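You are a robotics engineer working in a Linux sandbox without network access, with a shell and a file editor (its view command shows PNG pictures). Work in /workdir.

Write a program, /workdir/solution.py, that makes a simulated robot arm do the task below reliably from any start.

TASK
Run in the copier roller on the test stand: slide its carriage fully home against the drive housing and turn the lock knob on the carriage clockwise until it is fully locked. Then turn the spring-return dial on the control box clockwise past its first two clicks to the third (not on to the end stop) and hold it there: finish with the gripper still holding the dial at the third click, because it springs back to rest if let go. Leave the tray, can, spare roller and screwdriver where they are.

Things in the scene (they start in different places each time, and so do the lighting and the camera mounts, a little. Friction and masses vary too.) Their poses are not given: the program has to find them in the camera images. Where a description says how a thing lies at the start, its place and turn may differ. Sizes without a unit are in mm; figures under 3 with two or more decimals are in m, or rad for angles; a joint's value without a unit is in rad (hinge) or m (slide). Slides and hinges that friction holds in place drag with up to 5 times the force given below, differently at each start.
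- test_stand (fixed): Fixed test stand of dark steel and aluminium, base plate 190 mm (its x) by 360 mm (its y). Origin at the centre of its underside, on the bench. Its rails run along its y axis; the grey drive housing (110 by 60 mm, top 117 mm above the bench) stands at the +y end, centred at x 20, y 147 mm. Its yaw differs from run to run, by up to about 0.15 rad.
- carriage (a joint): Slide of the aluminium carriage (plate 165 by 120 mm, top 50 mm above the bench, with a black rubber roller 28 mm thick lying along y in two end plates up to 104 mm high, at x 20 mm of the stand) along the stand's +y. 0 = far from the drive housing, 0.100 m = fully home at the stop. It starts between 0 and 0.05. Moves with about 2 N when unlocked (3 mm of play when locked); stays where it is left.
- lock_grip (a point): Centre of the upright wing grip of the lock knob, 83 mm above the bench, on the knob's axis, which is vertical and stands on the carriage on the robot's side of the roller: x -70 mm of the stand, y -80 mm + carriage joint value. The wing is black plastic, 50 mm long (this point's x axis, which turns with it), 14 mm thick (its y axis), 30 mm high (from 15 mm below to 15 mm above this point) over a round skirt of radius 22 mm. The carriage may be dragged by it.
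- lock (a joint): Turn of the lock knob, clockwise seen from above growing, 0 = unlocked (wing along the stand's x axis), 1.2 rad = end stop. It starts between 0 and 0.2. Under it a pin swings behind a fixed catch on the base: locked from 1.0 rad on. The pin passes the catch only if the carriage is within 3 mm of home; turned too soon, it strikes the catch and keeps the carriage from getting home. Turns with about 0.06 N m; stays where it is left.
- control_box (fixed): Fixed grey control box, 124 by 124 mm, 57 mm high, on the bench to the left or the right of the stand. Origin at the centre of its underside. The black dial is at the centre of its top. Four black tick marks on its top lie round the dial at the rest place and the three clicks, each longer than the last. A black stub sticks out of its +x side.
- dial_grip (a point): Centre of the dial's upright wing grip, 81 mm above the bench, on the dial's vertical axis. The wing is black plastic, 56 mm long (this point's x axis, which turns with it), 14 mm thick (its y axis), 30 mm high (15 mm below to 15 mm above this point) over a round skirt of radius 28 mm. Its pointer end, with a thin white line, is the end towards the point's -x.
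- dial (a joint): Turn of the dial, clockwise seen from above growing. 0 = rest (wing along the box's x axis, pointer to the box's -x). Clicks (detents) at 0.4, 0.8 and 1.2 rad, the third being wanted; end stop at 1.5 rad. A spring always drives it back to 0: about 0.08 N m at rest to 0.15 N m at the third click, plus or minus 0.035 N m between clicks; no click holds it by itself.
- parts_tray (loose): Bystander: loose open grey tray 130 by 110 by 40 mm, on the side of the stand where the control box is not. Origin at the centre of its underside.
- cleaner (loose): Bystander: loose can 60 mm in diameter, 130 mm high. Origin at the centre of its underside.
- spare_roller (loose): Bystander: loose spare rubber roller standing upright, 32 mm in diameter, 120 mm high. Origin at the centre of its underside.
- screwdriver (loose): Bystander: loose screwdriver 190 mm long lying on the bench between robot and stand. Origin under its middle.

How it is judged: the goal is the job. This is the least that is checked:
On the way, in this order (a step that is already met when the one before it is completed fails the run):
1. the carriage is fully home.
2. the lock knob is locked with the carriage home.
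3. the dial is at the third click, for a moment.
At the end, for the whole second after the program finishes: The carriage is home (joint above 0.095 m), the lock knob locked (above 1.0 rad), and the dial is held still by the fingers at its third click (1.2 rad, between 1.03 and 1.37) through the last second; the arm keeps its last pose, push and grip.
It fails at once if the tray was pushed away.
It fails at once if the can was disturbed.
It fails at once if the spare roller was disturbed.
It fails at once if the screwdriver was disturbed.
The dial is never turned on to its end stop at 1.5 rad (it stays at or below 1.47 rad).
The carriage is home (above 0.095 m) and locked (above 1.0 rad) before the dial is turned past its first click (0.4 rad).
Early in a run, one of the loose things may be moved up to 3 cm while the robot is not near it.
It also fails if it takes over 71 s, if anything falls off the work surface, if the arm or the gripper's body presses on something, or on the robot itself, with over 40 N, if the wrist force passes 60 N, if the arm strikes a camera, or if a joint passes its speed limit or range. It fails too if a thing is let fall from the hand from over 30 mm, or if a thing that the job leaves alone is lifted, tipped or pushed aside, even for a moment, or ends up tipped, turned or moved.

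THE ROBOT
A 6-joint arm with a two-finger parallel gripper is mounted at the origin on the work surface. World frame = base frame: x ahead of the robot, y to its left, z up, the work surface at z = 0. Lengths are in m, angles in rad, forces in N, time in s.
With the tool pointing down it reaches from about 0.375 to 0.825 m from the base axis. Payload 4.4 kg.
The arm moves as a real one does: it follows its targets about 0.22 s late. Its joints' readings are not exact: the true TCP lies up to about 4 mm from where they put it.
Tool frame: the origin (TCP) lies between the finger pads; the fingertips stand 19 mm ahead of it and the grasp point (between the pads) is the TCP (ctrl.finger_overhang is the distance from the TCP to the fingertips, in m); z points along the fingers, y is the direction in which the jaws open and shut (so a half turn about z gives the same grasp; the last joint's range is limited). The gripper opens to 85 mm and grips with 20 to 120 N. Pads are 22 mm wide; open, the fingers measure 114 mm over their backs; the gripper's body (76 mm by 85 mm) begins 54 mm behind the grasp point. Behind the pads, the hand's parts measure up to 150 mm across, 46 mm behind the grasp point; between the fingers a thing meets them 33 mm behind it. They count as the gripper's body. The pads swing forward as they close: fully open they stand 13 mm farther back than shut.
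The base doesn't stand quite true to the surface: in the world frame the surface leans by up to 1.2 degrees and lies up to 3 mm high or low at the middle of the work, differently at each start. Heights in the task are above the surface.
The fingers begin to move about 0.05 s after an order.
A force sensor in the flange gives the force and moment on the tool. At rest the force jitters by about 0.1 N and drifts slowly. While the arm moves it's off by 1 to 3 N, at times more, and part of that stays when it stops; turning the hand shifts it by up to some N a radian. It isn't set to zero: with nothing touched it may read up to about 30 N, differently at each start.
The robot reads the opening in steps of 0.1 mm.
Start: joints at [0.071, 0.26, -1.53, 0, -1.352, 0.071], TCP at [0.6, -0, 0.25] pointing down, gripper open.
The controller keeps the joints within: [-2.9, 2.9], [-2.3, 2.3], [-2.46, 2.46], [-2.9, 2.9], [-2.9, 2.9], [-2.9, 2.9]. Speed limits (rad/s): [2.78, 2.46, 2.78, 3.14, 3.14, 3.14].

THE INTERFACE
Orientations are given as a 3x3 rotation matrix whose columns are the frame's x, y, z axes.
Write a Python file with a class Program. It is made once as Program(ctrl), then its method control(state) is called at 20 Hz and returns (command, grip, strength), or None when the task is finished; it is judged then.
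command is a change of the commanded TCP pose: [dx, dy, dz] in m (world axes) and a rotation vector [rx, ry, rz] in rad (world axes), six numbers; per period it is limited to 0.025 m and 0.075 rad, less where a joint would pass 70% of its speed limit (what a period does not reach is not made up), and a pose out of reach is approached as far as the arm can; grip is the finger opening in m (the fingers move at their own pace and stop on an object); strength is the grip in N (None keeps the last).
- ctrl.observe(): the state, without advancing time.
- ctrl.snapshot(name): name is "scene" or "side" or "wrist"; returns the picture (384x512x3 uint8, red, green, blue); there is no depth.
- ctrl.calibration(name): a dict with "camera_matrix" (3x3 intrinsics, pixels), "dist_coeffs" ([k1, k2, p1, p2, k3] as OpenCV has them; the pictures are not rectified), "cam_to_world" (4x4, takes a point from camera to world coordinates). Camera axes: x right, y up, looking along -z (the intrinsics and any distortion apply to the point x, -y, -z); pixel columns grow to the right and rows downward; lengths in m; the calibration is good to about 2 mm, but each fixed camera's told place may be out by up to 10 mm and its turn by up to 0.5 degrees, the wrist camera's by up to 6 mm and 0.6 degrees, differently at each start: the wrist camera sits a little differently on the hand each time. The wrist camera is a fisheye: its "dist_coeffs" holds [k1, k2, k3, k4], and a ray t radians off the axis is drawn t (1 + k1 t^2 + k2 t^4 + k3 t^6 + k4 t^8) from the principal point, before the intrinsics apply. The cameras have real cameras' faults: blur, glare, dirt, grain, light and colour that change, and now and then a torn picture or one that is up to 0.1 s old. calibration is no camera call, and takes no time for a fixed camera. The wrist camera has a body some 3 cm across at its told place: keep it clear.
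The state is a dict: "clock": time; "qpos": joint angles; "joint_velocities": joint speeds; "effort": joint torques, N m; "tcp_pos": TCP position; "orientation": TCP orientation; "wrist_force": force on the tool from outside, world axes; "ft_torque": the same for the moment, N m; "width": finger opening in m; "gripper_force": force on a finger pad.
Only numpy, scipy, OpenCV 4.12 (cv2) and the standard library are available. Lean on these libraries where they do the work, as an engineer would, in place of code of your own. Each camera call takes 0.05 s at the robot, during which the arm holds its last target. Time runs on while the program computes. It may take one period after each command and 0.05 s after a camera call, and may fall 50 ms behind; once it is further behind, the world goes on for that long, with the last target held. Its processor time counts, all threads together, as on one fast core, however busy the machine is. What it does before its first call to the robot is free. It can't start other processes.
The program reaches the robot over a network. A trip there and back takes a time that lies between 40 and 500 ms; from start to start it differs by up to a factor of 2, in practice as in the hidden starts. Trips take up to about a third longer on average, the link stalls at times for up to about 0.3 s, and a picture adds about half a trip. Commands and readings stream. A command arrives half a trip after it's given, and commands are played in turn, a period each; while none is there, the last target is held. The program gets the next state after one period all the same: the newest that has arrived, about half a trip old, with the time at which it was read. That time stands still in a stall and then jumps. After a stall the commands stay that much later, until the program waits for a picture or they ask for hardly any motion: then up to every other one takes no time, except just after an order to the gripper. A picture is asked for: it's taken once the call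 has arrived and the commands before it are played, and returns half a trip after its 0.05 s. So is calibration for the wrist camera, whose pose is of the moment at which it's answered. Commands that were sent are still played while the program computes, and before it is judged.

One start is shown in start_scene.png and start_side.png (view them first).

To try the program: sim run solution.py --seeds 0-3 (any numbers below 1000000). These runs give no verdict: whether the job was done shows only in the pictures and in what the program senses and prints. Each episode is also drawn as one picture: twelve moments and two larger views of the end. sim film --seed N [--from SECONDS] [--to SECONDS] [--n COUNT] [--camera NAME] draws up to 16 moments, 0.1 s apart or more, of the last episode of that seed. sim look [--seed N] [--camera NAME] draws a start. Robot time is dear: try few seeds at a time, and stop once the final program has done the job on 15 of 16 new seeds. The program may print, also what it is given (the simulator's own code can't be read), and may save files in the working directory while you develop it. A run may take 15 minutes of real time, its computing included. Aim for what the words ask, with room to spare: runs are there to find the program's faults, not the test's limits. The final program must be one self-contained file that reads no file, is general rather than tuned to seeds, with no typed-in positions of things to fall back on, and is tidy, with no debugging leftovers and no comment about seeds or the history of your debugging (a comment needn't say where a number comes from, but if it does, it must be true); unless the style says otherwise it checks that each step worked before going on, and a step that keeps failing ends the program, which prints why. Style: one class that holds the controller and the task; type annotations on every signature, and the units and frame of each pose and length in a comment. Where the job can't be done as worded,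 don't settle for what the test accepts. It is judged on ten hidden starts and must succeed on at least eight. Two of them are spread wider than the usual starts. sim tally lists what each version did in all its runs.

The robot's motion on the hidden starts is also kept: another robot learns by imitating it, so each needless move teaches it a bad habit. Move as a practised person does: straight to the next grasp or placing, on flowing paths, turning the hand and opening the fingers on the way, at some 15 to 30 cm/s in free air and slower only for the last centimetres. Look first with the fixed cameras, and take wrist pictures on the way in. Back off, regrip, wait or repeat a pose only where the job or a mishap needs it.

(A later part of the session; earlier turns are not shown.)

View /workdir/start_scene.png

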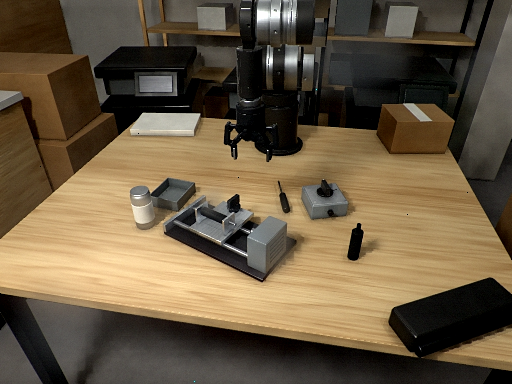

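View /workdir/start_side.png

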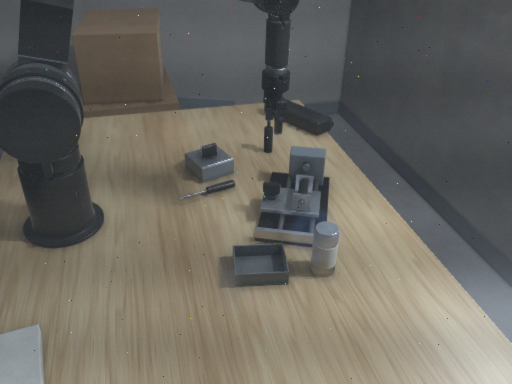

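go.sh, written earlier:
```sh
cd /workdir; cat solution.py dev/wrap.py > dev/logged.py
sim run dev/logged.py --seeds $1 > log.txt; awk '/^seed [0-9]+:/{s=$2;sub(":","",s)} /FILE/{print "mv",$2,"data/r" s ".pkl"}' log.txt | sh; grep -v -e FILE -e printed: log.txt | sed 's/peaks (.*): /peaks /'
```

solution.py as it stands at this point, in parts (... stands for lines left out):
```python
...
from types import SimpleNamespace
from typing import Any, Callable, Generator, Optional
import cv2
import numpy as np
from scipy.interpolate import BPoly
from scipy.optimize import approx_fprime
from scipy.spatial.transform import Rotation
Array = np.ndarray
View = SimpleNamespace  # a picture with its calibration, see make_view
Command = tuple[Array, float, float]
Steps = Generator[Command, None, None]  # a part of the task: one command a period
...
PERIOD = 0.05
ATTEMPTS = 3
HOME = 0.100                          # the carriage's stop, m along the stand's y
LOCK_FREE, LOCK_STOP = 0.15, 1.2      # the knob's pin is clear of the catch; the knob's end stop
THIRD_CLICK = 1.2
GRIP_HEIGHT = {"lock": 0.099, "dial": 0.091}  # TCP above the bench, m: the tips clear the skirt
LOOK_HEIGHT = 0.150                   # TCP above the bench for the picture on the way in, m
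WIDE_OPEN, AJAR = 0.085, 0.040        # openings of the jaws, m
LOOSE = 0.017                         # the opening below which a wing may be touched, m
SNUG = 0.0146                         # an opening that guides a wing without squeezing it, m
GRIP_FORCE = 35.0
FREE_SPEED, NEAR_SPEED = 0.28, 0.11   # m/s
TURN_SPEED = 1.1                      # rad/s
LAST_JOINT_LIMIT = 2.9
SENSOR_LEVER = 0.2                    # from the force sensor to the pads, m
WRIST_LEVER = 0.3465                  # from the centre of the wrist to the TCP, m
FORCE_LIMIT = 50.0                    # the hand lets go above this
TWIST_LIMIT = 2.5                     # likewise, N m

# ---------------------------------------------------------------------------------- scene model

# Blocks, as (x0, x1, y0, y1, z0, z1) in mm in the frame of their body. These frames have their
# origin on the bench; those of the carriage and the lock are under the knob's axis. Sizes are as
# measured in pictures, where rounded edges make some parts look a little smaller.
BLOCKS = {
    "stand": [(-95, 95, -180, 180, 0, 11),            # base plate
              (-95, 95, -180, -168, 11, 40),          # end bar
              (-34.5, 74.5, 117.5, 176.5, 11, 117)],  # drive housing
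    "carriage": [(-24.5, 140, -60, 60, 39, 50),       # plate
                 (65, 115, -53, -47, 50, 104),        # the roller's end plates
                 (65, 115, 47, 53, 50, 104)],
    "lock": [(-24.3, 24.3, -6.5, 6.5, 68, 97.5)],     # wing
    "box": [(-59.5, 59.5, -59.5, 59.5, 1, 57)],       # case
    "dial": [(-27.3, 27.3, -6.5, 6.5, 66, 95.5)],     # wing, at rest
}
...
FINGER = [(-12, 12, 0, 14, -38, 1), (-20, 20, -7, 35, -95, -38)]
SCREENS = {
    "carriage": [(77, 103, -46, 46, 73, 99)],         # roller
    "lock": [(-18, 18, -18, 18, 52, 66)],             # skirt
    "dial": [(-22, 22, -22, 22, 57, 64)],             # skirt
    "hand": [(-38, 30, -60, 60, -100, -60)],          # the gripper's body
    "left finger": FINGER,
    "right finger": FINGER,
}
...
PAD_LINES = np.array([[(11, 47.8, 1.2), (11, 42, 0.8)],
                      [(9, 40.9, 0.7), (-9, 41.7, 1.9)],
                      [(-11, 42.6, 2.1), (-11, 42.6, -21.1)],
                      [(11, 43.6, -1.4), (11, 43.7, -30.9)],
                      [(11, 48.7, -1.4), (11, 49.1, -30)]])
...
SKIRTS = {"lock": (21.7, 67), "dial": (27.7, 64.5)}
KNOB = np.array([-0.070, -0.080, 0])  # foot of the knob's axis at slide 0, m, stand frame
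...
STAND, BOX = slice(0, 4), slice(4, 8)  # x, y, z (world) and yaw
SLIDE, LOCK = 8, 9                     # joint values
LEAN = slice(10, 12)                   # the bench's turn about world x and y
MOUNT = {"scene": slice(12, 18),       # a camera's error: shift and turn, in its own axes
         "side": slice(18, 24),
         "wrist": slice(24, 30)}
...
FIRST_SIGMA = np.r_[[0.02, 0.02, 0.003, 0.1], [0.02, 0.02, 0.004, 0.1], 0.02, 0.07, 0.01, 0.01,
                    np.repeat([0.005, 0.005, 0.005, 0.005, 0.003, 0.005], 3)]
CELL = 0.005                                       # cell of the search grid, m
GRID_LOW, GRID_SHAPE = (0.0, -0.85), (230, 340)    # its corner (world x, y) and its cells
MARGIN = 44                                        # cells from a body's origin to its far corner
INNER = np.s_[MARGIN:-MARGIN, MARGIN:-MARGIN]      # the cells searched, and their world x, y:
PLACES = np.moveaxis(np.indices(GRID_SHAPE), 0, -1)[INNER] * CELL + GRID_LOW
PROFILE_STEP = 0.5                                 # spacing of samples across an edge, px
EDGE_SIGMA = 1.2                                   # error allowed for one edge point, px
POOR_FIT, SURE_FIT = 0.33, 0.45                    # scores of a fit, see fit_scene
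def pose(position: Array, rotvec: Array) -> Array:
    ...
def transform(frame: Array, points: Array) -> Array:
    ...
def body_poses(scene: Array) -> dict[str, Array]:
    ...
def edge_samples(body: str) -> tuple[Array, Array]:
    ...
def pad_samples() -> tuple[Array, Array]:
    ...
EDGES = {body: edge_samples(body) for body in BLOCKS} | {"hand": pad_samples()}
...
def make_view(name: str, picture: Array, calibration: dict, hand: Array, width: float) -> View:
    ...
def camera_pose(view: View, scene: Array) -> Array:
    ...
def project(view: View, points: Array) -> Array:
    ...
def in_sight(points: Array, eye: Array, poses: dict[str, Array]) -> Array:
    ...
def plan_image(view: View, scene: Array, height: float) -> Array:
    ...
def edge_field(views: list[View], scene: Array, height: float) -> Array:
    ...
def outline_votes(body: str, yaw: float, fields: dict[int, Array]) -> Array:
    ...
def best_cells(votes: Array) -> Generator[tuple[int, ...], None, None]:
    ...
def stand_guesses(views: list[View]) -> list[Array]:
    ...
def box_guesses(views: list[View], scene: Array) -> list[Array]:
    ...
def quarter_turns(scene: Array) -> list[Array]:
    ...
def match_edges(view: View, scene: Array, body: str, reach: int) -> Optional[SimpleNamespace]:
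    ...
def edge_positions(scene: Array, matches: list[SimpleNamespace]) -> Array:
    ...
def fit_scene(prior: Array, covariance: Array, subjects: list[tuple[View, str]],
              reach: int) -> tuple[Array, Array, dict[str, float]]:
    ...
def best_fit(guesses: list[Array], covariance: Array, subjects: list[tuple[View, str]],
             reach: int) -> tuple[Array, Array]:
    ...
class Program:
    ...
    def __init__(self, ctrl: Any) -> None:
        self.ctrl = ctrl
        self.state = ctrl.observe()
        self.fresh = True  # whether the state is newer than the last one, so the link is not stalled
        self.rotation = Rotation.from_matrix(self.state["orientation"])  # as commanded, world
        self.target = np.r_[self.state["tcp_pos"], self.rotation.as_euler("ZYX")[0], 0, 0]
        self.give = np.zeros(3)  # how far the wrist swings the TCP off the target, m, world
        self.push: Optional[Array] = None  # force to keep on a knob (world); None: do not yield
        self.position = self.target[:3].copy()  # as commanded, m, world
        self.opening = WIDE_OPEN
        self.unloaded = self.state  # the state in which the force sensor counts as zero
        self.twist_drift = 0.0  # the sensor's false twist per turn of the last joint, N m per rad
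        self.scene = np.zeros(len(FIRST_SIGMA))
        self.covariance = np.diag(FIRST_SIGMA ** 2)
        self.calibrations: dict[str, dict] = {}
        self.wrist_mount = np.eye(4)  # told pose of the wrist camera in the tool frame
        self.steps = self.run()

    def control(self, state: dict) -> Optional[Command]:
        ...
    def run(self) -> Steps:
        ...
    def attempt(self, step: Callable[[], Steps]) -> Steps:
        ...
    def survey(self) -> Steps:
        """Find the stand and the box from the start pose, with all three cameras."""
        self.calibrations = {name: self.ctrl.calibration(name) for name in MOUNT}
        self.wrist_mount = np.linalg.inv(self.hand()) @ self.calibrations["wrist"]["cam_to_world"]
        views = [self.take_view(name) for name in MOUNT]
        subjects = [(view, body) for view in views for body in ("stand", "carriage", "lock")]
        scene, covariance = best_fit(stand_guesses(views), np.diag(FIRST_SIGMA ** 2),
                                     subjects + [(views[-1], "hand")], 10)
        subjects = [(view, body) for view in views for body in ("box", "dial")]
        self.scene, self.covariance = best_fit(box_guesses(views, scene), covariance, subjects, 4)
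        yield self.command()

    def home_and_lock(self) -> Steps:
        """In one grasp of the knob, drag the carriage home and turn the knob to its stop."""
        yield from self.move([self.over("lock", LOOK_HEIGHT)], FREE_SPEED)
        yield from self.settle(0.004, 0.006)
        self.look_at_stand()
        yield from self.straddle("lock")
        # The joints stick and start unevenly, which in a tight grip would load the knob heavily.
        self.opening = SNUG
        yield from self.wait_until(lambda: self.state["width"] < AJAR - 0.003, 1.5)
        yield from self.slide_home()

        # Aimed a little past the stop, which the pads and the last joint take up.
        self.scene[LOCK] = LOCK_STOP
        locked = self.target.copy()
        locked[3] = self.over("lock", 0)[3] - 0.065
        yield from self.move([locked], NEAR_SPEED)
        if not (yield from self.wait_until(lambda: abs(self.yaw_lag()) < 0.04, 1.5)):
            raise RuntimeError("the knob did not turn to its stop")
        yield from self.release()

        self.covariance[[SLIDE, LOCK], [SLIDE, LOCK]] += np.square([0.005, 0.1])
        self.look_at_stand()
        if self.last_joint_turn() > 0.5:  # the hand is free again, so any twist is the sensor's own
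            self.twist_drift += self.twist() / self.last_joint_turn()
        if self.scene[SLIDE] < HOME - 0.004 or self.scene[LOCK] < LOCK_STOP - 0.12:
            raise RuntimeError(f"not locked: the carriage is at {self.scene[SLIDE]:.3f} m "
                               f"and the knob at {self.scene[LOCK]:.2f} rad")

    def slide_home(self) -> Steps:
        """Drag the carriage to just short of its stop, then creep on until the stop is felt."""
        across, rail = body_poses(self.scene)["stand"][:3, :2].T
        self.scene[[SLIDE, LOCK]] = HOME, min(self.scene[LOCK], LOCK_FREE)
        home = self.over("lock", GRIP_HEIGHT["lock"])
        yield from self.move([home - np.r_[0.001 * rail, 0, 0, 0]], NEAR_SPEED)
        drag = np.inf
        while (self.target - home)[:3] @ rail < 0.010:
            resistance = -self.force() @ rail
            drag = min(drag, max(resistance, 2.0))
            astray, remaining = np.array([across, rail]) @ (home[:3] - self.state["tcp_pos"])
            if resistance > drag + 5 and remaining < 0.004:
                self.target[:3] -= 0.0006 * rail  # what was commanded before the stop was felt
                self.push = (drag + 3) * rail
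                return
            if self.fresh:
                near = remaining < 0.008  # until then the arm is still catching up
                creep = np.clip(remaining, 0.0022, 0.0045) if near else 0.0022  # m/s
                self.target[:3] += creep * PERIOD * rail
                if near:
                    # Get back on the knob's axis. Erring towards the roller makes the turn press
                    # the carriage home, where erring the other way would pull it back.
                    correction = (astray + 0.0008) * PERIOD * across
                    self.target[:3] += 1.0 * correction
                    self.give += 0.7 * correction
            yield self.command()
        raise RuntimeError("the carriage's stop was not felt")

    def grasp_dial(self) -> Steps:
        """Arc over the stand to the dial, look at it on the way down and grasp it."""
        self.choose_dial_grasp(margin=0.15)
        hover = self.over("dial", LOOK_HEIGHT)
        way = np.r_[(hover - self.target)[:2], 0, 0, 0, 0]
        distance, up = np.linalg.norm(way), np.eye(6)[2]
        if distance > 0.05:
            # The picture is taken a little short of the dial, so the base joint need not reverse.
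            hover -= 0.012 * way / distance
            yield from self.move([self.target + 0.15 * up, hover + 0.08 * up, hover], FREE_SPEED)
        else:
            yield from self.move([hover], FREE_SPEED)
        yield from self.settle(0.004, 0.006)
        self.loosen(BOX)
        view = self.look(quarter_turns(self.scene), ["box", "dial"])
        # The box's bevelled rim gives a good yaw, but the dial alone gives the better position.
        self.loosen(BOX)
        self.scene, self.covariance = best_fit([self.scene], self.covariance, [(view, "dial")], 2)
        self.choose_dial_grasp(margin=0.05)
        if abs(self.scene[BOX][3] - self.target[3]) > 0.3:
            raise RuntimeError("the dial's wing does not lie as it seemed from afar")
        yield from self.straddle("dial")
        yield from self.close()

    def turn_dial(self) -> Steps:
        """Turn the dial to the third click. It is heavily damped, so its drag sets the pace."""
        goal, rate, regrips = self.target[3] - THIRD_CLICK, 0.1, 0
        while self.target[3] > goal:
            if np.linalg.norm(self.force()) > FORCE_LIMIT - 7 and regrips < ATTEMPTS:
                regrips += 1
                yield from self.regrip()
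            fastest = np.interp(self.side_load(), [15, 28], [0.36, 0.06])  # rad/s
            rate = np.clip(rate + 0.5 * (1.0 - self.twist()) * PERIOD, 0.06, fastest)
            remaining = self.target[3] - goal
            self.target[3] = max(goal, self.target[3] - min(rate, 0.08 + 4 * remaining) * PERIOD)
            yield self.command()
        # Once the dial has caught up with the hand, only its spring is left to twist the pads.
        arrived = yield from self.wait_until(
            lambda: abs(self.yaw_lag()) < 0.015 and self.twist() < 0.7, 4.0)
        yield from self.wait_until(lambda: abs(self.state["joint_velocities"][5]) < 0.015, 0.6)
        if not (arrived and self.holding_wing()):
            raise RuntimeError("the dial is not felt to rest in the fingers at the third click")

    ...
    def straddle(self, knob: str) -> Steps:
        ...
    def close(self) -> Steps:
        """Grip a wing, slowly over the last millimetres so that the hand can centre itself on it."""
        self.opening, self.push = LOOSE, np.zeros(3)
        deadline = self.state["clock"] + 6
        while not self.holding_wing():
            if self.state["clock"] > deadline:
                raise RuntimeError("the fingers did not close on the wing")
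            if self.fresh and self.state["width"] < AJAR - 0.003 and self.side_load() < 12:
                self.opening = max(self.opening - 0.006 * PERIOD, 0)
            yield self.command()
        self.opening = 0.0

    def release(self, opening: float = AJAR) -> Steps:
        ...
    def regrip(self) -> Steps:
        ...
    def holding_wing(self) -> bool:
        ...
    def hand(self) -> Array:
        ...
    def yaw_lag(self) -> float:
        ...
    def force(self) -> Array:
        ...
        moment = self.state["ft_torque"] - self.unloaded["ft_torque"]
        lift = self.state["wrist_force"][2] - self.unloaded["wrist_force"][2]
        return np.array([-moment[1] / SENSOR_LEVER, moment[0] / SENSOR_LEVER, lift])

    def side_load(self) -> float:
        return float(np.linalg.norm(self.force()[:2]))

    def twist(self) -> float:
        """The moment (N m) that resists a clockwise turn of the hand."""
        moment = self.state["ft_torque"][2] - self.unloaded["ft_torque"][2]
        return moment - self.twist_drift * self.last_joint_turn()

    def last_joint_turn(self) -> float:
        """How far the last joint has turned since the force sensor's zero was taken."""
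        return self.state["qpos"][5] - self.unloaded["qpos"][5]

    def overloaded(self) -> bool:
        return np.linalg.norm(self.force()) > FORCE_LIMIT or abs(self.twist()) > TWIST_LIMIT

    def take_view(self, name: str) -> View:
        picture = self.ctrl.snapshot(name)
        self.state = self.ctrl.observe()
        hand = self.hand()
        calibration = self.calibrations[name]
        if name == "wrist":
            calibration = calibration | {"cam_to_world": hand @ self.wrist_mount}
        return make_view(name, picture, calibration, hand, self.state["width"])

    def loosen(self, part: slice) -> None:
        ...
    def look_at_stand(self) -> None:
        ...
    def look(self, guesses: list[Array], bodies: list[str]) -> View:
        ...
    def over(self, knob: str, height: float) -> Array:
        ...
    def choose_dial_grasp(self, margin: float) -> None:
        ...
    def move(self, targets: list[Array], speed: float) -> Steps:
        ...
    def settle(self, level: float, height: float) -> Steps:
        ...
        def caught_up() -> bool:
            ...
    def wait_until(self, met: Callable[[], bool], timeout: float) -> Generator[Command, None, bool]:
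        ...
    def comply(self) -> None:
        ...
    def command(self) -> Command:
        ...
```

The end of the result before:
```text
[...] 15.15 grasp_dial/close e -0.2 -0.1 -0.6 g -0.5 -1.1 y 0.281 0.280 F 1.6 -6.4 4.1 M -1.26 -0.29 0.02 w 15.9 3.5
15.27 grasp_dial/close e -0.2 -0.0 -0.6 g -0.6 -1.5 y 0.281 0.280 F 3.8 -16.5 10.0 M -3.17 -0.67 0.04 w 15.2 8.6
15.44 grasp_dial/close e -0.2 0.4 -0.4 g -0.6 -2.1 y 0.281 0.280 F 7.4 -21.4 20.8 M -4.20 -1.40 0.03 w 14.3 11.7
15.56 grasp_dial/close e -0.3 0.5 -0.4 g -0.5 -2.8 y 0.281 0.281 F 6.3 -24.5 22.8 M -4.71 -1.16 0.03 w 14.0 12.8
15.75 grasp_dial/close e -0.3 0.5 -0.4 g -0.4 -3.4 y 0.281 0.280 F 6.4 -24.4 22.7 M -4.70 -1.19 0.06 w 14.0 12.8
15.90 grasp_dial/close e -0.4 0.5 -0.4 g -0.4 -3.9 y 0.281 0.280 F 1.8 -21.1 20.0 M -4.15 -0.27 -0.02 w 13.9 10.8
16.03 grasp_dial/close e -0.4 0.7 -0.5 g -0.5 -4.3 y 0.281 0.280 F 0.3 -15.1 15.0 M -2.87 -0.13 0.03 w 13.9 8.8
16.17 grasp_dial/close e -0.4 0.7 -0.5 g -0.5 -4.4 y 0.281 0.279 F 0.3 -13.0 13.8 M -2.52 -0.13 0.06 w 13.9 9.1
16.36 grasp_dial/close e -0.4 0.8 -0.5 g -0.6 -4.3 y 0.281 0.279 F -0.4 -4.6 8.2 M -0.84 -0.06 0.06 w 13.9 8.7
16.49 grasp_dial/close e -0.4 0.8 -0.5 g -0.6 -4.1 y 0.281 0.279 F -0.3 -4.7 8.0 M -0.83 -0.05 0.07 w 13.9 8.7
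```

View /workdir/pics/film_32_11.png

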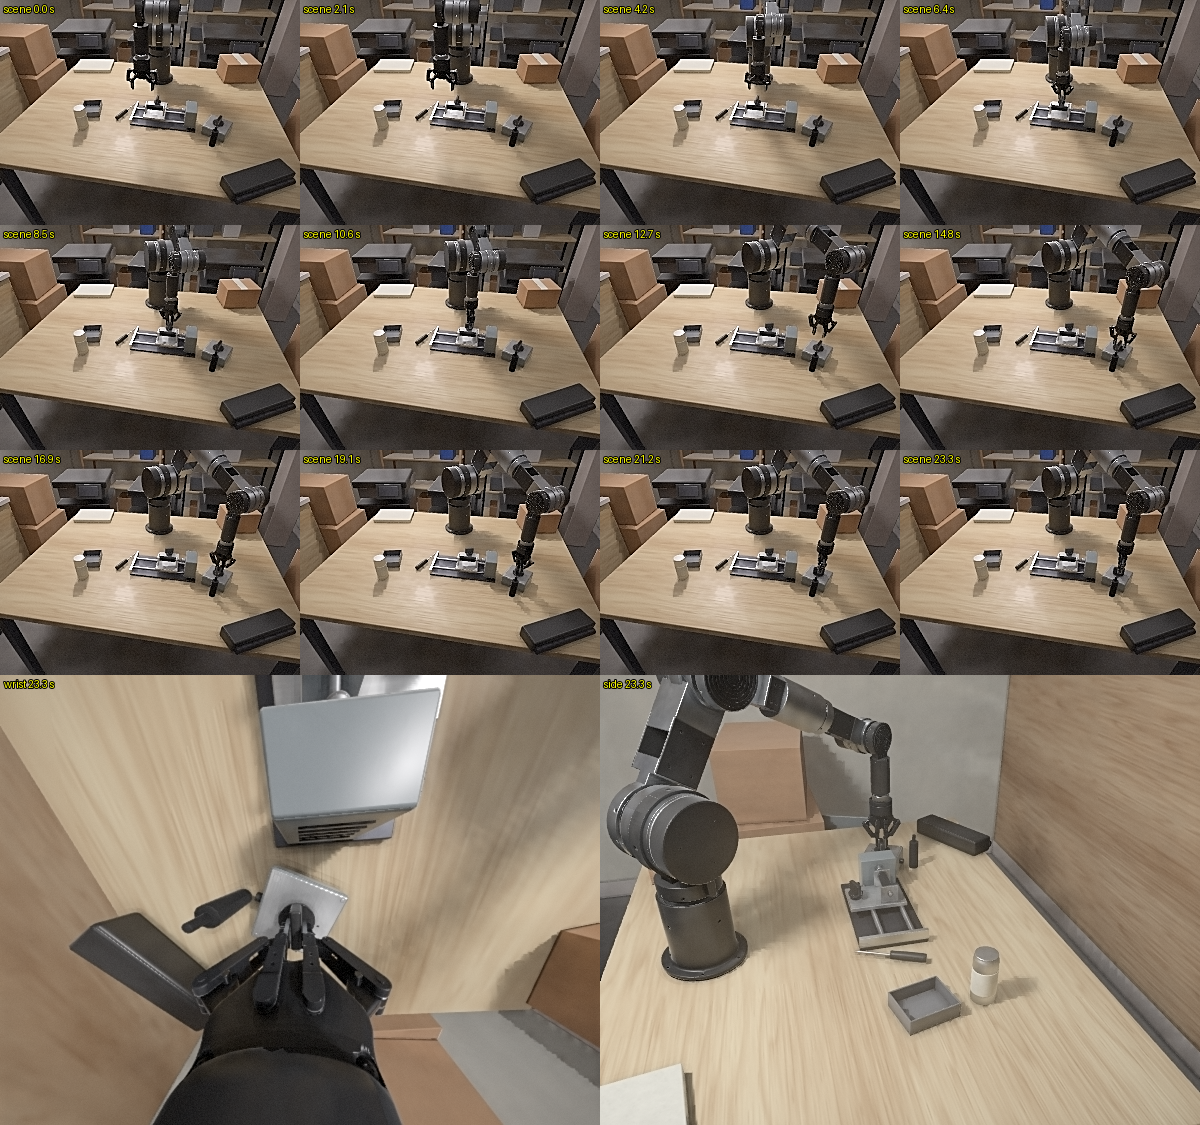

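```bash
cd /workdir; python3 - <<'E'
s=open('solution.py').read()
def rep(a,b):
    global s
    assert s.count(a)==1,a
    s=s.replace(a,b)
def cut(a,b,t):
    global s
    i=s.index(a);j=s.index(b,i) if b else len(s);s=s[:i]+t+s[j:]
rep('LOOSE = 0.017','LOOSE = 0.018')
cut('            if self.fresh and self.state["width"] < AJAR','            yield self.command()','''            if self.fresh and self.state["width"] < AJAR - 0.003:
                pace = np.interp(self.side_load(), [1, 4, 12], [0.007, 0.004, 0])  # m/s
                self.opening = max(self.opening - pace * PERIOD, 0)
''')
rep('["clock"] + 6','["clock"] + 8')
rep('''settle(0.004, 0.006)
        self.loosen(BOX)''','''settle(0.0028, 0.005)
        self.loosen(BOX)''')
cut('        yield from self.slide_home()','        if self.last_joint_turn() >','''        try:
            yield from self.slide_home()
            yield from self.turn_lock()
        finally:  # however far they got, the carriage and the knob are where the hand took them
            knob = transform(np.linalg.inv(body_poses(self.scene)["stand"]), self.state["tcp_pos"])
            self.scene[SLIDE] = knob[1] - KNOB[1]
            self.scene[LOCK] = min(self.scene[STAND][3] - self.target[3] + self.yaw_lag(), LOCK_STOP)
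            self.covariance[[SLIDE, LOCK], [SLIDE, LOCK]] += np.square([0.01, 0.15])
        yield from self.release()
        self.look_at_stand()
''')
rep('''    def grasp_dial(''','''    def turn_lock(self) -> Steps:
        """Turn the knob to its stop, and on by as much as the wing has play between the pads."""
        locked = self.target.copy()
        locked[3] = self.scene[STAND][3] - LOCK_STOP - 0.065
        yield from self.move([locked], NEAR_SPEED)
        if not (yield from self.wait_until(lambda: abs(self.yaw_lag()) < 0.04, 1.5)):
            raise RuntimeError("the knob did not turn to its stop")

    def grasp_dial(''')
open('solution.py','w').write(s)
E
cp dev/wrap.py dev/wrap0.py; cat >> dev/wrap.py <<'E'
    def choose_dial_grasp(self,margin): super().choose_dial_grasp(margin+.5)
    def turn_lock(self):
        self._n=getattr(self,'_n',0)+1
        for i,c in enumerate(super().turn_lock()):
            yield c
            if self._n==1 and i==18: raise RuntimeError('injected')
E
sh dev/go.sh 5; python3 dev/s.py 5; cp dev/wrap0.py dev/wrap.py
```

```text
seed 5: ran (40.7 s, 0.47 s of it while the program computed)
  peaks {'wrist_N': 28.4, 'joint_speed': 0.33}
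    Trying again: injected.
    Giving up: the dial is not felt to rest in the fingers at the third click.
seed 5 drawn, picture: /workdir/pics/film_33_5.png
1 run
== seed 5 fits 8
  v 5 dS [0.5 0.6 1.9] dB [-0.  -0.2 -0.1  0.2] dM [-0.1  0.  -0. ] slide 100.0 lock 0.574 ca 0.59 lo 0.59 st 0.62
  v 6 dS [-0.6  0.1 -1.9] dB [-0.   0.3  0.2 -0.2] dM [ 0.1  0.  -0. ] slide 99.7 lock 1.214 ca 0.62 lo 0.62 st 0.65
  v 7 dS [ 0. -0.  0.] dB [-1.4  0.6  2.7 -0.3] dM [ 0. -0.  0.] slide 100.0 lock 1.213 di 0.70
   home_/move 0.9s; settl/wait_ 0.2s; strad/move 0.9s; settl/wait_ 0.2s; home_/wait_ 0.2s; slide/move 1.0s [8,5,-0.17]; home_/slide 1.8s [13,5,-0.18]; home_/turn_ 1.0s [22,6,-0.03]; relea/wait_ 0.2s [21,4,-0.33]; home_/move 0.8s; settl/wait_ 0.4s; strad/move 0.9s; settl/wait_ 0.2s; home_/wait_ 0.2s; slide/move 0.8s [21,21,-0.63]; home_/slide 3.1s [16,19,-0.46]; home_/turn_ 1.8s [24,19,-0.11]; relea/wait_ 0.2s [21,8,-0.64]; grasp/move 4.2s; settl/wait_ 0.5s; strad/move 1.0s; settl/wait_ 0.2s; grasp/close 1.1s [9,8,-0.03]; turn_ 11.3s [8,20,1.06]; turn_/wait_ 4.0s [9,14,0.73]
   end dial 1.198 twist 0.58 q6 -0.67 stand 0.71 -0.04 -0.30 box 0.46 0.30 2.52
   side force at grip 7 slope -12 N/rad
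```

```bash
cd /workdir; python3 - <<'E'
import pickle,numpy as np
L=pickle.load(open('data/r5.pkl','rb'))['log'];m0=L[0][1]['ft_torque']
i=[k for k,l in enumerate(L) if 'grasp_dial' in l[0]][0]
for tag,s,t,o in L[i:i+100:7]+L[i+100::22]: print(tag[-14:],'q6 %.2f'%s['qpos'][5],(s['ft_torque']-m0).round(2),round(s['gripper_force'],1))
E
```

```text
rasp_dial/move q6 1.62 [-0.03 -0.05 -0.97] 0.0
rasp_dial/move q6 1.62 [-0.05 -0.05 -0.96] 0.0
rasp_dial/move q6 1.49 [-0.14  0.   -0.94] 0.0
rasp_dial/move q6 1.19 [-0.09 -0.08 -0.82] 0.0
rasp_dial/move q6 0.85 [-0.07 -0.05 -0.53] 0.0
rasp_dial/move q6 0.52 [-0.05 -0.02 -0.23] 0.0
rasp_dial/move q6 0.19 [-0.04 -0.03  0.03] 0.0
rasp_dial/move q6 -0.14 [-0.08 -0.03  0.27] 0.0
rasp_dial/move q6 -0.46 [-0.01 -0.    0.39] 0.0
rasp_dial/move q6 -0.79 [-0.09  0.04  0.48] 0.0
rasp_dial/move q6 -1.11 [-0.1   0.06  0.42] 0.0
rasp_dial/move q6 -1.43 [-0.1   0.04  0.25] 0.0
tle/wait_until q6 -1.75 [-0.1   0.    0.04] 0.0
tle/wait_until q6 -1.87 [-0.09  0.06 -0.11] 0.0
/straddle/move q6 -1.88 [-0.1   0.01 -0.08] 0.0
/straddle/move q6 -1.88 [-0.11  0.02 -0.08] 0.0
asp_dial/close q6 -1.87 [-0.11  0.05 -0.13] 0.0
turn_dial q6 -1.86 [-1.41  0.58  0.09] 36.6
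turn_dial q6 -1.55 [-0.77  0.18  1.05] 44.2
turn_dial q6 -1.26 [-0.48 -0.43  0.86] 38.1
turn_dial q6 -1.16 [-0.4  -0.68  0.57] 36.0
turn_dial q6 -1.09 [-0.35 -0.79  0.58] 36.0
turn_dial q6 -1.03 [-0.39 -0.91  0.64] 36.0
turn_dial q6 -0.96 [-0.31 -1.14  0.69] 36.1
turn_dial q6 -0.89 [-0.35 -1.27  0.71] 36.0
turn_dial q6 -0.83 [-0.33 -1.44  0.71] 36.0
turn_dial q6 -0.76 [-0.34 -1.58  0.69] 36.0
ial/wait_until q6 -0.70 [-0.36 -1.75  0.73] 35.9
ial/wait_until q6 -0.67 [-0.37 -1.8   0.57] 35.7
ial/wait_until q6 -0.67 [-0.37 -1.8   0.59] 35.7
ial/wait_until q6 -0.67 [-0.38 -1.8   0.57] 35.7
```

```bash
cd /workdir; python3 - <<'E'
s=open('solution.py').read()
def rep(a,b):
    global s
    assert s.count(a)==1,a
    s=s.replace(a,b)
def cut(a,b,t):
    global s
    i=s.index(a);j=s.index(b,i) if b else len(s);s=s[:i]+t+s[j:]
cut('        self.twist_drift = 0.0','        self.scene = np.zeros','')
cut('        if self.last_joint_turn() >','        if self.scene[SLIDE] < HOME','')
cut('    def twist(self)','    def take_view','''    def prying(self) -> float:
        """The force beyond the grip's own with which a twisted wing pries the pads apart."""
        return self.state["gripper_force"] - GRIP_FORCE

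    def overloaded(self) -> bool:
        twist = self.state["ft_torque"][2] - self.unloaded["ft_torque"][2]
        return np.linalg.norm(self.force()) > FORCE_LIMIT or abs(twist) > TWIST_LIMIT

''')
rep('TWIST_LIMIT = 2.5','TWIST_LIMIT = 3.0')
cut('            fastest = np.interp','            remaining = self.target[3]','''            load = max(self.side_load(), self.prying())
            rate = min(rate + 0.6 * PERIOD, np.interp(load, [15, 28], [0.36, 0.06]))  # rad/s
''')
rep('It is heavily damped, so its drag sets the pace.','It is heavily damped, so it cannot be hurried.')
rep('self.twist() < 0.7','self.prying() < 8');rep('left to twist the pads','left to pry at the pads')
open('solution.py','w').write(s)
E
awk 'length>100{print FILENAME": "FNR": "length}' solution.py; cat solution.py | sed -n '1,105p'
```

```bash
cd /workdir; sed -n '/^def best_fit/,$p' solution.py
```

```text
solution.py: 422: 101
solution.py: 491: 101
solution.py: 590: 101
solution.py: 624: 103
solution.py: 628: 101
solution.py: 631: 102
solution.py: 712: 101
solution.py: 727: 101
"""Run in the copier roller: carriage home, knob locked, dial held at its third click.

Lengths are in m, angles in rad, forces in N and times in s. Poses are 4x4 matrices from the
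named frame to the world (robot base) frame, unless a comment says otherwise.

The stand and the control box are found by fitting the edges of a block model to the pictures.
The finger pads are part of that model, which ties the wrist camera to the true place of the jaws.
"""
from types import SimpleNamespace
from typing import Any, Callable, Generator, Optional

import cv2
import numpy as np
from scipy.interpolate import BPoly
from scipy.optimize import approx_fprime
from scipy.spatial.transform import Rotation

Array = np.ndarray
View = SimpleNamespace  # a picture with its calibration, see make_view
Command = tuple[Array, float, float]
Steps = Generator[Command, None, None]  # a part of the task: one command a period

# ------------------------------------------------------------------------------------- settings

PERIOD = 0.05
ATTEMPTS = 3
HOME = 0.100                          # the carriage's stop, m along the stand's y
LOCK_FREE, LOCK_STOP = 0.15, 1.2      # the knob's pin is clear of the catch; the knob's end stop
THIRD_CLICK = 1.2
GRIP_HEIGHT = {"lock": 0.099, "dial": 0.091}  # TCP above the bench, m: the tips clear the skirt
LOOK_HEIGHT = 0.150                   # TCP above the bench for the picture on the way in, m
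WIDE_OPEN, AJAR = 0.085, 0.040        # openings of the jaws, m
LOOSE = 0.018                         # the opening below which a wing may be touched, m
SNUG = 0.0146                         # an opening that guides a wing without squeezing it, m
GRIP_FORCE = 35.0
FREE_SPEED, NEAR_SPEED = 0.28, 0.11   # m/s
TURN_SPEED = 1.1                      # rad/s
LAST_JOINT_LIMIT = 2.9
SENSOR_LEVER = 0.2                    # from the force sensor to the pads, m
WRIST_LEVER = 0.3465                  # from the centre of the wrist to the TCP, m
FORCE_LIMIT = 50.0                    # the hand lets go above this
TWIST_LIMIT = 3.0                     # likewise, N m

# ---------------------------------------------------------------------------------- scene model

# Blocks, as (x0, x1, y0, y1, z0, z1) in mm in the frame of their body. These frames have their
# origin on the bench; those of the carriage and the lock are under the knob's axis. Sizes are as
# measured in pictures, where rounded edges make some parts look a little smaller.
BLOCKS = {
    "stand": [(-95, 95, -180, 180, 0, 11),            # base plate
              (-95, 95, -180, -168, 11, 40),          # end bar
              (-34.5, 74.5, 117.5, 176.5, 11, 117)],  # drive housing
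    "carriage": [(-24.5, 140, -60, 60, 39, 50),       # plate
                 (65, 115, -53, -47, 50, 104),        # the roller's end plates
                 (65, 115, 47, 53, 50, 104)],
    "lock": [(-24.3, 24.3, -6.5, 6.5, 68, 97.5)],     # wing
    "box": [(-59.5, 59.5, -59.5, 59.5, 1, 57)],       # case
    "dial": [(-27.3, 27.3, -6.5, 6.5, 66, 95.5)],     # wing, at rest
}
# Blocks that hide things, but whose own edges are not fitted (same form). The hand's frame is the
# tool frame; a finger's has its origin at the tip of the pad's face, y outward, z as the tool's.
FINGER = [(-12, 12, 0, 14, -38, 1), (-20, 20, -7, 35, -95, -38)]
SCREENS = {
    "carriage": [(77, 103, -46, 46, 73, 99)],         # roller
    "lock": [(-18, 18, -18, 18, 52, 66)],             # skirt
    "dial": [(-22, 22, -22, 22, 57, 64)],             # skirt
    "hand": [(-38, 30, -60, 60, -100, -60)],          # the gripper's body
    "left finger": FINGER,
    "right finger": FINGER,
}
# The lines of a fully open pad as the wrist camera sees them: end points, mm, tool frame.
PAD_LINES = np.array([[(11, 47.8, 1.2), (11, 42, 0.8)],
                      [(9, 40.9, 0.7), (-9, 41.7, 1.9)],
                      [(-11, 42.6, 2.1), (-11, 42.6, -21.1)],
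                      [(11, 43.6, -1.4), (11, 43.7, -30.9)],
                      [(11, 48.7, -1.4), (11, 49.1, -30)]])
# The rim of each knob's skirt: radius and height above the bench, mm.
SKIRTS = {"lock": (21.7, 67), "dial": (27.7, 64.5)}
KNOB = np.array([-0.070, -0.080, 0])  # foot of the knob's axis at slide 0, m, stand frame

# Layout of the scene estimate, a vector.
STAND, BOX = slice(0, 4), slice(4, 8)  # x, y, z (world) and yaw
SLIDE, LOCK = 8, 9                     # joint values
LEAN = slice(10, 12)                   # the bench's turn about world x and y
MOUNT = {"scene": slice(12, 18),       # a camera's error: shift and turn, in its own axes
         "side": slice(18, 24),
         "wrist": slice(24, 30)}
# Standard deviations of the estimate before the first fit, in the same layout.
FIRST_SIGMA = np.r_[[0.02, 0.02, 0.003, 0.1], [0.02, 0.02, 0.004, 0.1], 0.02, 0.07, 0.01, 0.01,
                    np.repeat([0.005, 0.005, 0.005, 0.005, 0.003, 0.005], 3)]

CELL = 0.005                                       # cell of the search grid, m
GRID_LOW, GRID_SHAPE = (0.0, -0.85), (230, 340)    # its corner (world x, y) and its cells
MARGIN = 44                                        # cells from a body's origin to its far corner
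INNER = np.s_[MARGIN:-MARGIN, MARGIN:-MARGIN]      # the cells searched, and their world x, y:
PLACES = np.moveaxis(np.indices(GRID_SHAPE), 0, -1)[INNER] * CELL + GRID_LOW
PROFILE_STEP = 0.5                                 # spacing of samples across an edge, px
EDGE_SIGMA = 1.2                                   # error allowed for one edge point, px
POOR_FIT, SURE_FIT = 0.33, 0.45                    # scores of a fit, see fit_scene


def pose(position: Array, rotvec: Array) -> Array:
    """The pose with this position (m) and rotation vector."""
    result = np.eye(4)
    result[:3, :3] = cv2.Rodrigues(np.asarray(rotvec, float))[0]
```

```text
def best_fit(guesses: list[Array], covariance: Array, subjects: list[tuple[View, str]],
             reach: int) -> tuple[Array, Array]:
    """The estimate and covariance from the first guess that fits beyond doubt, else the best."""
    fits = []
    for guess in guesses:
        fits.append(fit_scene(guess, covariance, subjects, reach))
        if min(fits[-1][2].values(), default=0) > SURE_FIT:
            break
    scene, covariance, scores = max(
        fits, key=lambda fit: sum(fit[2].values()) + min(fit[2].values(), default=0))
    if sum(scores.values()) <= POOR_FIT * len(scores):
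        raise RuntimeError(f"the {subjects[0][1]} was not recognised in the pictures")
    return scene, covariance

# ----------------------------------------------------------------------------------------- task


class Program:
    """The controller and the task. A step that fails raises RuntimeError.

    A target of the hand is a vector: the TCP's world x, y, z (m), the hand's yaw about the bench's
    normal and that normal's lean about world x and y (rad). The hand points down the normal.
    """

    def __init__(self, ctrl: Any) -> None:
        self.ctrl = ctrl
        self.state = ctrl.observe()
        self.fresh = True  # whether the state is newer than the last one, so the link is not stalled
        self.rotation = Rotation.from_matrix(self.state["orientation"])  # as commanded, world
        self.target = np.r_[self.state["tcp_pos"], self.rotation.as_euler("ZYX")[0], 0, 0]
        self.give = np.zeros(3)  # how far the wrist swings the TCP off the target, m, world
        self.push: Optional[Array] = None  # force to keep on a knob (world); None: do not yield
        self.position = self.target[:3].copy()  # as commanded, m, world
        self.opening = WIDE_OPEN
        self.unloaded = self.state  # the state in which the force sensor counts as zero
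        self.scene = np.zeros(len(FIRST_SIGMA))
        self.covariance = np.diag(FIRST_SIGMA ** 2)
        self.calibrations: dict[str, dict] = {}
        self.wrist_mount = np.eye(4)  # told pose of the wrist camera in the tool frame
        self.steps = self.run()

    def control(self, state: dict) -> Optional[Command]:
        self.fresh = state["clock"] > self.state["clock"]
        self.state = state
        return next(self.steps, None)

    def run(self) -> Steps:
        try:
            for step in (self.survey, self.home_and_lock, self.grasp_dial):
                yield from self.attempt(step)
            yield from self.turn_dial()
            print("Done: carriage home and locked, dial held at its third click.")
        except RuntimeError as failure:
            print(f"Giving up: {failure}.")
            if self.overloaded():
                yield from self.release()

    def attempt(self, step: Callable[[], Steps]) -> Steps:
        """Do a step; if it fails, let go and try it again, a few times."""
        for _ in range(ATTEMPTS - 1):
            try:
                return (yield from step())
            except RuntimeError as failure:
                print(f"Trying again: {failure}.")
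                yield from self.release()
        yield from step()

    # ---- the steps of the job

    def survey(self) -> Steps:
        """Find the stand and the box from the start pose, with all three cameras."""
        self.calibrations = {name: self.ctrl.calibration(name) for name in MOUNT}
        self.wrist_mount = np.linalg.inv(self.hand()) @ self.calibrations["wrist"]["cam_to_world"]
        views = [self.take_view(name) for name in MOUNT]
        subjects = [(view, body) for view in views for body in ("stand", "carriage", "lock")]
        scene, covariance = best_fit(stand_guesses(views), np.diag(FIRST_SIGMA ** 2),
                                     subjects + [(views[-1], "hand")], 10)
        subjects = [(view, body) for view in views for body in ("box", "dial")]
        self.scene, self.covariance = best_fit(box_guesses(views, scene), covariance, subjects, 4)
        yield self.command()

    def home_and_lock(self) -> Steps:
        """In one grasp of the knob, drag the carriage home and turn the knob to its stop."""
        yield from self.move([self.over("lock", LOOK_HEIGHT)], FREE_SPEED)
        yield from self.settle(0.004, 0.006)
        self.look_at_stand()
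        yield from self.straddle("lock")
        # The joints stick and start unevenly, which in a tight grip would load the knob heavily.
        self.opening = SNUG
        yield from self.wait_until(lambda: self.state["width"] < AJAR - 0.003, 1.5)
        try:
            yield from self.slide_home()
            yield from self.turn_lock()
        finally:  # however far they got, the carriage and the knob are where the hand took them
            knob = transform(np.linalg.inv(body_poses(self.scene)["stand"]), self.state["tcp_pos"])
            self.scene[SLIDE] = knob[1] - KNOB[1]
            self.scene[LOCK] = min(self.scene[STAND][3] - self.target[3] + self.yaw_lag(), LOCK_STOP)
            self.covariance[[SLIDE, LOCK], [SLIDE, LOCK]] += np.square([0.01, 0.15])
        yield from self.release()
        self.look_at_stand()
        if self.scene[SLIDE] < HOME - 0.004 or self.scene[LOCK] < LOCK_STOP - 0.12:
            raise RuntimeError(f"not locked: the carriage is at {self.scene[SLIDE]:.3f} m "
                               f"and the knob at {self.scene[LOCK]:.2f} rad")

    def slide_home(self) -> Steps:
        """Drag the carriage to just short of its stop, then creep on until the stop is felt."""
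        across, rail = body_poses(self.scene)["stand"][:3, :2].T
        self.scene[[SLIDE, LOCK]] = HOME, min(self.scene[LOCK], LOCK_FREE)
        home = self.over("lock", GRIP_HEIGHT["lock"])
        yield from self.move([home - np.r_[0.001 * rail, 0, 0, 0]], NEAR_SPEED)
        drag = np.inf
        while (self.target - home)[:3] @ rail < 0.010:
            resistance = -self.force() @ rail
            drag = min(drag, max(resistance, 2.0))
            astray, remaining = np.array([across, rail]) @ (home[:3] - self.state["tcp_pos"])
            if resistance > drag + 5 and remaining < 0.004:
                self.target[:3] -= 0.0006 * rail  # what was commanded before the stop was felt
                self.push = (drag + 3) * rail
                return
            if self.fresh:
                near = remaining < 0.008  # until then the arm is still catching up
                creep = np.clip(remaining, 0.0022, 0.0045) if near else 0.0022  # m/s
                self.target[:3] += creep * PERIOD * rail
                if near:
                    # Get back on the knob's axis. Erring towards the roller makes the turn press
                    # the carriage home, where erring the other way would pull it back.
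                    correction = (astray + 0.0008) * PERIOD * across
                    self.target[:3] += 1.0 * correction
                    self.give += 0.7 * correction
            yield self.command()
        raise RuntimeError("the carriage's stop was not felt")

    def turn_lock(self) -> Steps:
        """Turn the knob to its stop, and on by as much as the wing has play between the pads."""
        locked = self.target.copy()
        locked[3] = self.scene[STAND][3] - LOCK_STOP - 0.065
        yield from self.move([locked], NEAR_SPEED)
        if not (yield from self.wait_until(lambda: abs(self.yaw_lag()) < 0.04, 1.5)):
            raise RuntimeError("the knob did not turn to its stop")

    def grasp_dial(self) -> Steps:
        """Arc over the stand to the dial, look at it on the way down and grasp it."""
        self.choose_dial_grasp(margin=0.15)
        hover = self.over("dial", LOOK_HEIGHT)
        way = np.r_[(hover - self.target)[:2], 0, 0, 0, 0]
        distance, up = np.linalg.norm(way), np.eye(6)[2]
        if distance > 0.05:
            # The picture is taken a little short of the dial, so the base joint need not reverse.
            hover -= 0.012 * way / distance
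            yield from self.move([self.target + 0.15 * up, hover + 0.08 * up, hover], FREE_SPEED)
        else:
            yield from self.move([hover], FREE_SPEED)
        yield from self.settle(0.0028, 0.005)
        self.loosen(BOX)
        view = self.look(quarter_turns(self.scene), ["box", "dial"])
        # The box's bevelled rim gives a good yaw, but the dial alone gives the better position.
        self.loosen(BOX)
        self.scene, self.covariance = best_fit([self.scene], self.covariance, [(view, "dial")], 2)
        self.choose_dial_grasp(margin=0.05)
        if abs(self.scene[BOX][3] - self.target[3]) > 0.3:
            raise RuntimeError("the dial's wing does not lie as it seemed from afar")
        yield from self.straddle("dial")
        yield from self.close()

    def turn_dial(self) -> Steps:
        """Turn the dial to the third click. It is heavily damped, so it cannot be hurried."""
        goal, rate, regrips = self.target[3] - THIRD_CLICK, 0.1, 0
        while self.target[3] > goal:
            if np.linalg.norm(self.force()) > FORCE_LIMIT - 7 and regrips < ATTEMPTS:
                regrips += 1
                yield from self.regrip()
            load = max(self.side_load(), self.prying())
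            rate = min(rate + 0.6 * PERIOD, np.interp(load, [15, 28], [0.36, 0.06]))  # rad/s
            remaining = self.target[3] - goal
            self.target[3] = max(goal, self.target[3] - min(rate, 0.08 + 4 * remaining) * PERIOD)
            yield self.command()
        # Once the dial has caught up with the hand, only its spring is left to pry at the pads.
        arrived = yield from self.wait_until(
            lambda: abs(self.yaw_lag()) < 0.015 and self.prying() < 8, 4.0)
        yield from self.wait_until(lambda: abs(self.state["joint_velocities"][5]) < 0.015, 0.6)
        if not (arrived and self.holding_wing()):
            raise RuntimeError("the dial is not felt to rest in the fingers at the third click")

    # ---- gripping

    def straddle(self, knob: str) -> Steps:
        """Come down with a pad on each side of a knob's wing, narrowing the jaws on the way."""
        self.opening, self.unloaded = AJAR, self.state
        height = GRIP_HEIGHT[knob]
        yield from self.move([self.over(knob, height + 0.035), self.over(knob, height)], NEAR_SPEED)
        yield from self.settle(0.0016, 0.003)
        if np.linalg.norm(self.force()) > 10:
            raise RuntimeError(f"the fingers met something on the way to the {knob}")

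    def close(self) -> Steps:
        """Grip a wing, slowly over the last millimetres so that the hand can centre itself on it."""
        self.opening, self.push = LOOSE, np.zeros(3)
        deadline = self.state["clock"] + 8
        while not self.holding_wing():
            if self.state["clock"] > deadline:
                raise RuntimeError("the fingers did not close on the wing")
            if self.fresh and self.state["width"] < AJAR - 0.003:
                pace = np.interp(self.side_load(), [1, 4, 12], [0.007, 0.004, 0])  # m/s
                self.opening = max(self.opening - pace * PERIOD, 0)
            yield self.command()
        self.opening = 0.0

    def release(self, opening: float = AJAR) -> Steps:
        """Let go, opening the jaws at least so far (m), and stop pushing."""
        if self.opening < opening:
            self.target[:3], self.give, self.push = self.state["tcp_pos"], np.zeros(3), None
            self.opening = opening
        yield from self.wait_until(lambda: self.state["width"] > LOOSE, 1.5)

    def regrip(self) -> Steps:
        """Shed the load of a grasp that is off the dial's axis."""
        print("Regripping: the load on the dial is high.")
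        yield from self.release(LOOSE + 0.001)
        yield from self.settle(0.0016, 0.003)
        yield from self.close()

    def holding_wing(self) -> bool:
        return (0.010 < self.state["width"] < LOOSE
                and self.state["gripper_force"] > 8 + self.side_load() / 2)

    # ---- sensing

    def hand(self) -> Array:
        """The tool's world pose, as read."""
        return pose(self.state["tcp_pos"], Rotation.from_matrix(self.state["orientation"]).as_rotvec())

    def yaw_lag(self) -> float:
        """How far the hand has yet to turn about world z."""
        return (self.rotation * Rotation.from_matrix(self.state["orientation"]).inv()).as_rotvec()[2]

    def force(self) -> Array:
        """The force on the pads, world axes. Its level part is from the moment, which drifts less."""
        moment = self.state["ft_torque"] - self.unloaded["ft_torque"]
        lift = self.state["wrist_force"][2] - self.unloaded["wrist_force"][2]
        return np.array([-moment[1] / SENSOR_LEVER, moment[0] / SENSOR_LEVER, lift])

    def side_load(self) -> float:
        return float(np.linalg.norm(self.force()[:2]))

    def prying(self) -> float:
        """The force beyond the grip's own with which a twisted wing pries the pads apart."""
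        return self.state["gripper_force"] - GRIP_FORCE

    def overloaded(self) -> bool:
        twist = self.state["ft_torque"][2] - self.unloaded["ft_torque"][2]
        return np.linalg.norm(self.force()) > FORCE_LIMIT or abs(twist) > TWIST_LIMIT

    def take_view(self, name: str) -> View:
        picture = self.ctrl.snapshot(name)
        self.state = self.ctrl.observe()
        hand = self.hand()
        calibration = self.calibrations[name]
        if name == "wrist":
            calibration = calibration | {"cam_to_world": hand @ self.wrist_mount}
        return make_view(name, picture, calibration, hand, self.state["width"])

    def loosen(self, part: slice) -> None:
        """Let a part's position change by a few mm, as the arm's own error does when it moves."""
        place = part.start + np.arange(3)
        self.covariance[place, place] += 0.003 ** 2

    def look_at_stand(self) -> None:
        self.loosen(STAND)
        pads = ["hand"] if self.opening == WIDE_OPEN else []
        self.look([self.scene], ["stand", "carriage", "lock"] + pads)

    def look(self, guesses: list[Array], bodies: list[str]) -> View:
        """Refine the estimate with a wrist picture, taking a second one if the first is bad."""
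        for last in (False, True):
            view = self.take_view("wrist")
            try:
                self.scene, self.covariance = best_fit(guesses, self.covariance,
                                                       [(view, body) for body in bodies], 8)
                break
            except RuntimeError:
                if last:
                    raise
        return view

    # ---- moving

    def over(self, knob: str, height: float) -> Array:
        """The target on a knob's axis at a height (m) above the bench, the pads along its wing."""
        position = transform(body_poses(self.scene)[knob], np.array([0, 0, height]))
        yaw = self.scene[BOX][3] if knob == "dial" else self.scene[STAND][3] - self.scene[LOCK]
        return np.r_[position, yaw, self.scene[LEAN]]

    def choose_dial_grasp(self, margin: float) -> None:
        """Take the wing the other way round if the last joint would end so near its limit (rad)."""
        x, y, _, yaw = self.scene[BOX]
        swing = np.arctan2(y, x) - np.arctan2(self.target[1], self.target[0])
        turn = yaw - THIRD_CLICK - self.target[3]
        if self.state["qpos"][5] + swing - turn > LAST_JOINT_LIMIT - margin:
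            self.scene[BOX] += [0, 0, 0, np.pi]

    def move(self, targets: list[Array], speed: float) -> Steps:
        """Follow the Bezier curve with these control points at speed (m/s), easing in and out."""
        curve = BPoly(np.array([self.target, *targets])[:, None], [0, 1])
        knots = np.linspace(0, 1, 100)
        legs = np.diff(curve(knots), axis=0)
        durations = np.maximum(np.linalg.norm(legs[:, :3], axis=1) / speed,
                               np.abs(legs[:, 3]) / TURN_SPEED)
        times = np.r_[0, np.cumsum(durations)]
        pace = np.convolve(np.ones(int(times[-1] / PERIOD) + 1), np.hanning(11)[1:-1])
        for target in curve(np.interp(np.cumsum(pace) / pace.sum() * times[-1], times, knots)):
            self.target = target
            yield self.command()

    def settle(self, level: float, height: float) -> Steps:
        """Let the arm catch up with its target, to within tolerances (m) in world x, y and in z."""
        def caught_up() -> bool:
            lag = self.position - self.state["tcp_pos"]
            return np.hypot(*lag[:2]) < level and abs(lag[2]) < height and abs(self.yaw_lag()) < 0.03

        yield from self.wait_until(caught_up, 1.0)

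    def wait_until(self, met: Callable[[], bool], timeout: float) -> Generator[Command, None, bool]:
        """Hold the target until a condition is met; returns whether it was met in time."""
        deadline = self.state["clock"] + timeout
        while not met() and self.state["clock"] < deadline:
            yield self.command()
        return met()

    def comply(self) -> None:
        """Yield to side loads by swinging about the wrist: the large joints stick too much."""
        outward = np.r_[self.position[:2], 0] / np.linalg.norm(self.position[:2])
        sideways = np.cross([0, 0, 1], outward)
        # The wrist's motors lean on their own friction; easing that off lets the joints slip sooner.
        motors = self.state["effort"][3:5] @ np.array([sideways, outward]) / WRIST_LEVER  # N, world
        load = (self.force() + self.push) * [1, 1, 0]
        velocity = 2e-4 * (load - load.clip(-2, 2) - 0.4 * motors)  # m/s, world
        self.give = np.clip(self.give + velocity * PERIOD, -0.008, 0.008)

    def command(self) -> Command:
        """The command that leads to the target, watching the load while a knob is held."""
        if self.opening <= LOOSE and self.fresh:
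            if self.overloaded():
                raise RuntimeError("the load on the hand grew too high")
            if self.push is not None:
                self.comply()
        position = self.target[:3] + self.give
        tilt = np.r_[self.target[4:], 0] + np.cross(self.give, [0, 0, 1]) / WRIST_LEVER
        rotation = Rotation.from_rotvec(tilt) * Rotation.from_euler("xz", [np.pi, self.target[3]])
        change = np.r_[position - self.position, (rotation * self.rotation.inv()).as_rotvec()]
        self.position, self.rotation = position, rotation
        return change, self.opening, GRIP_FORCE
```

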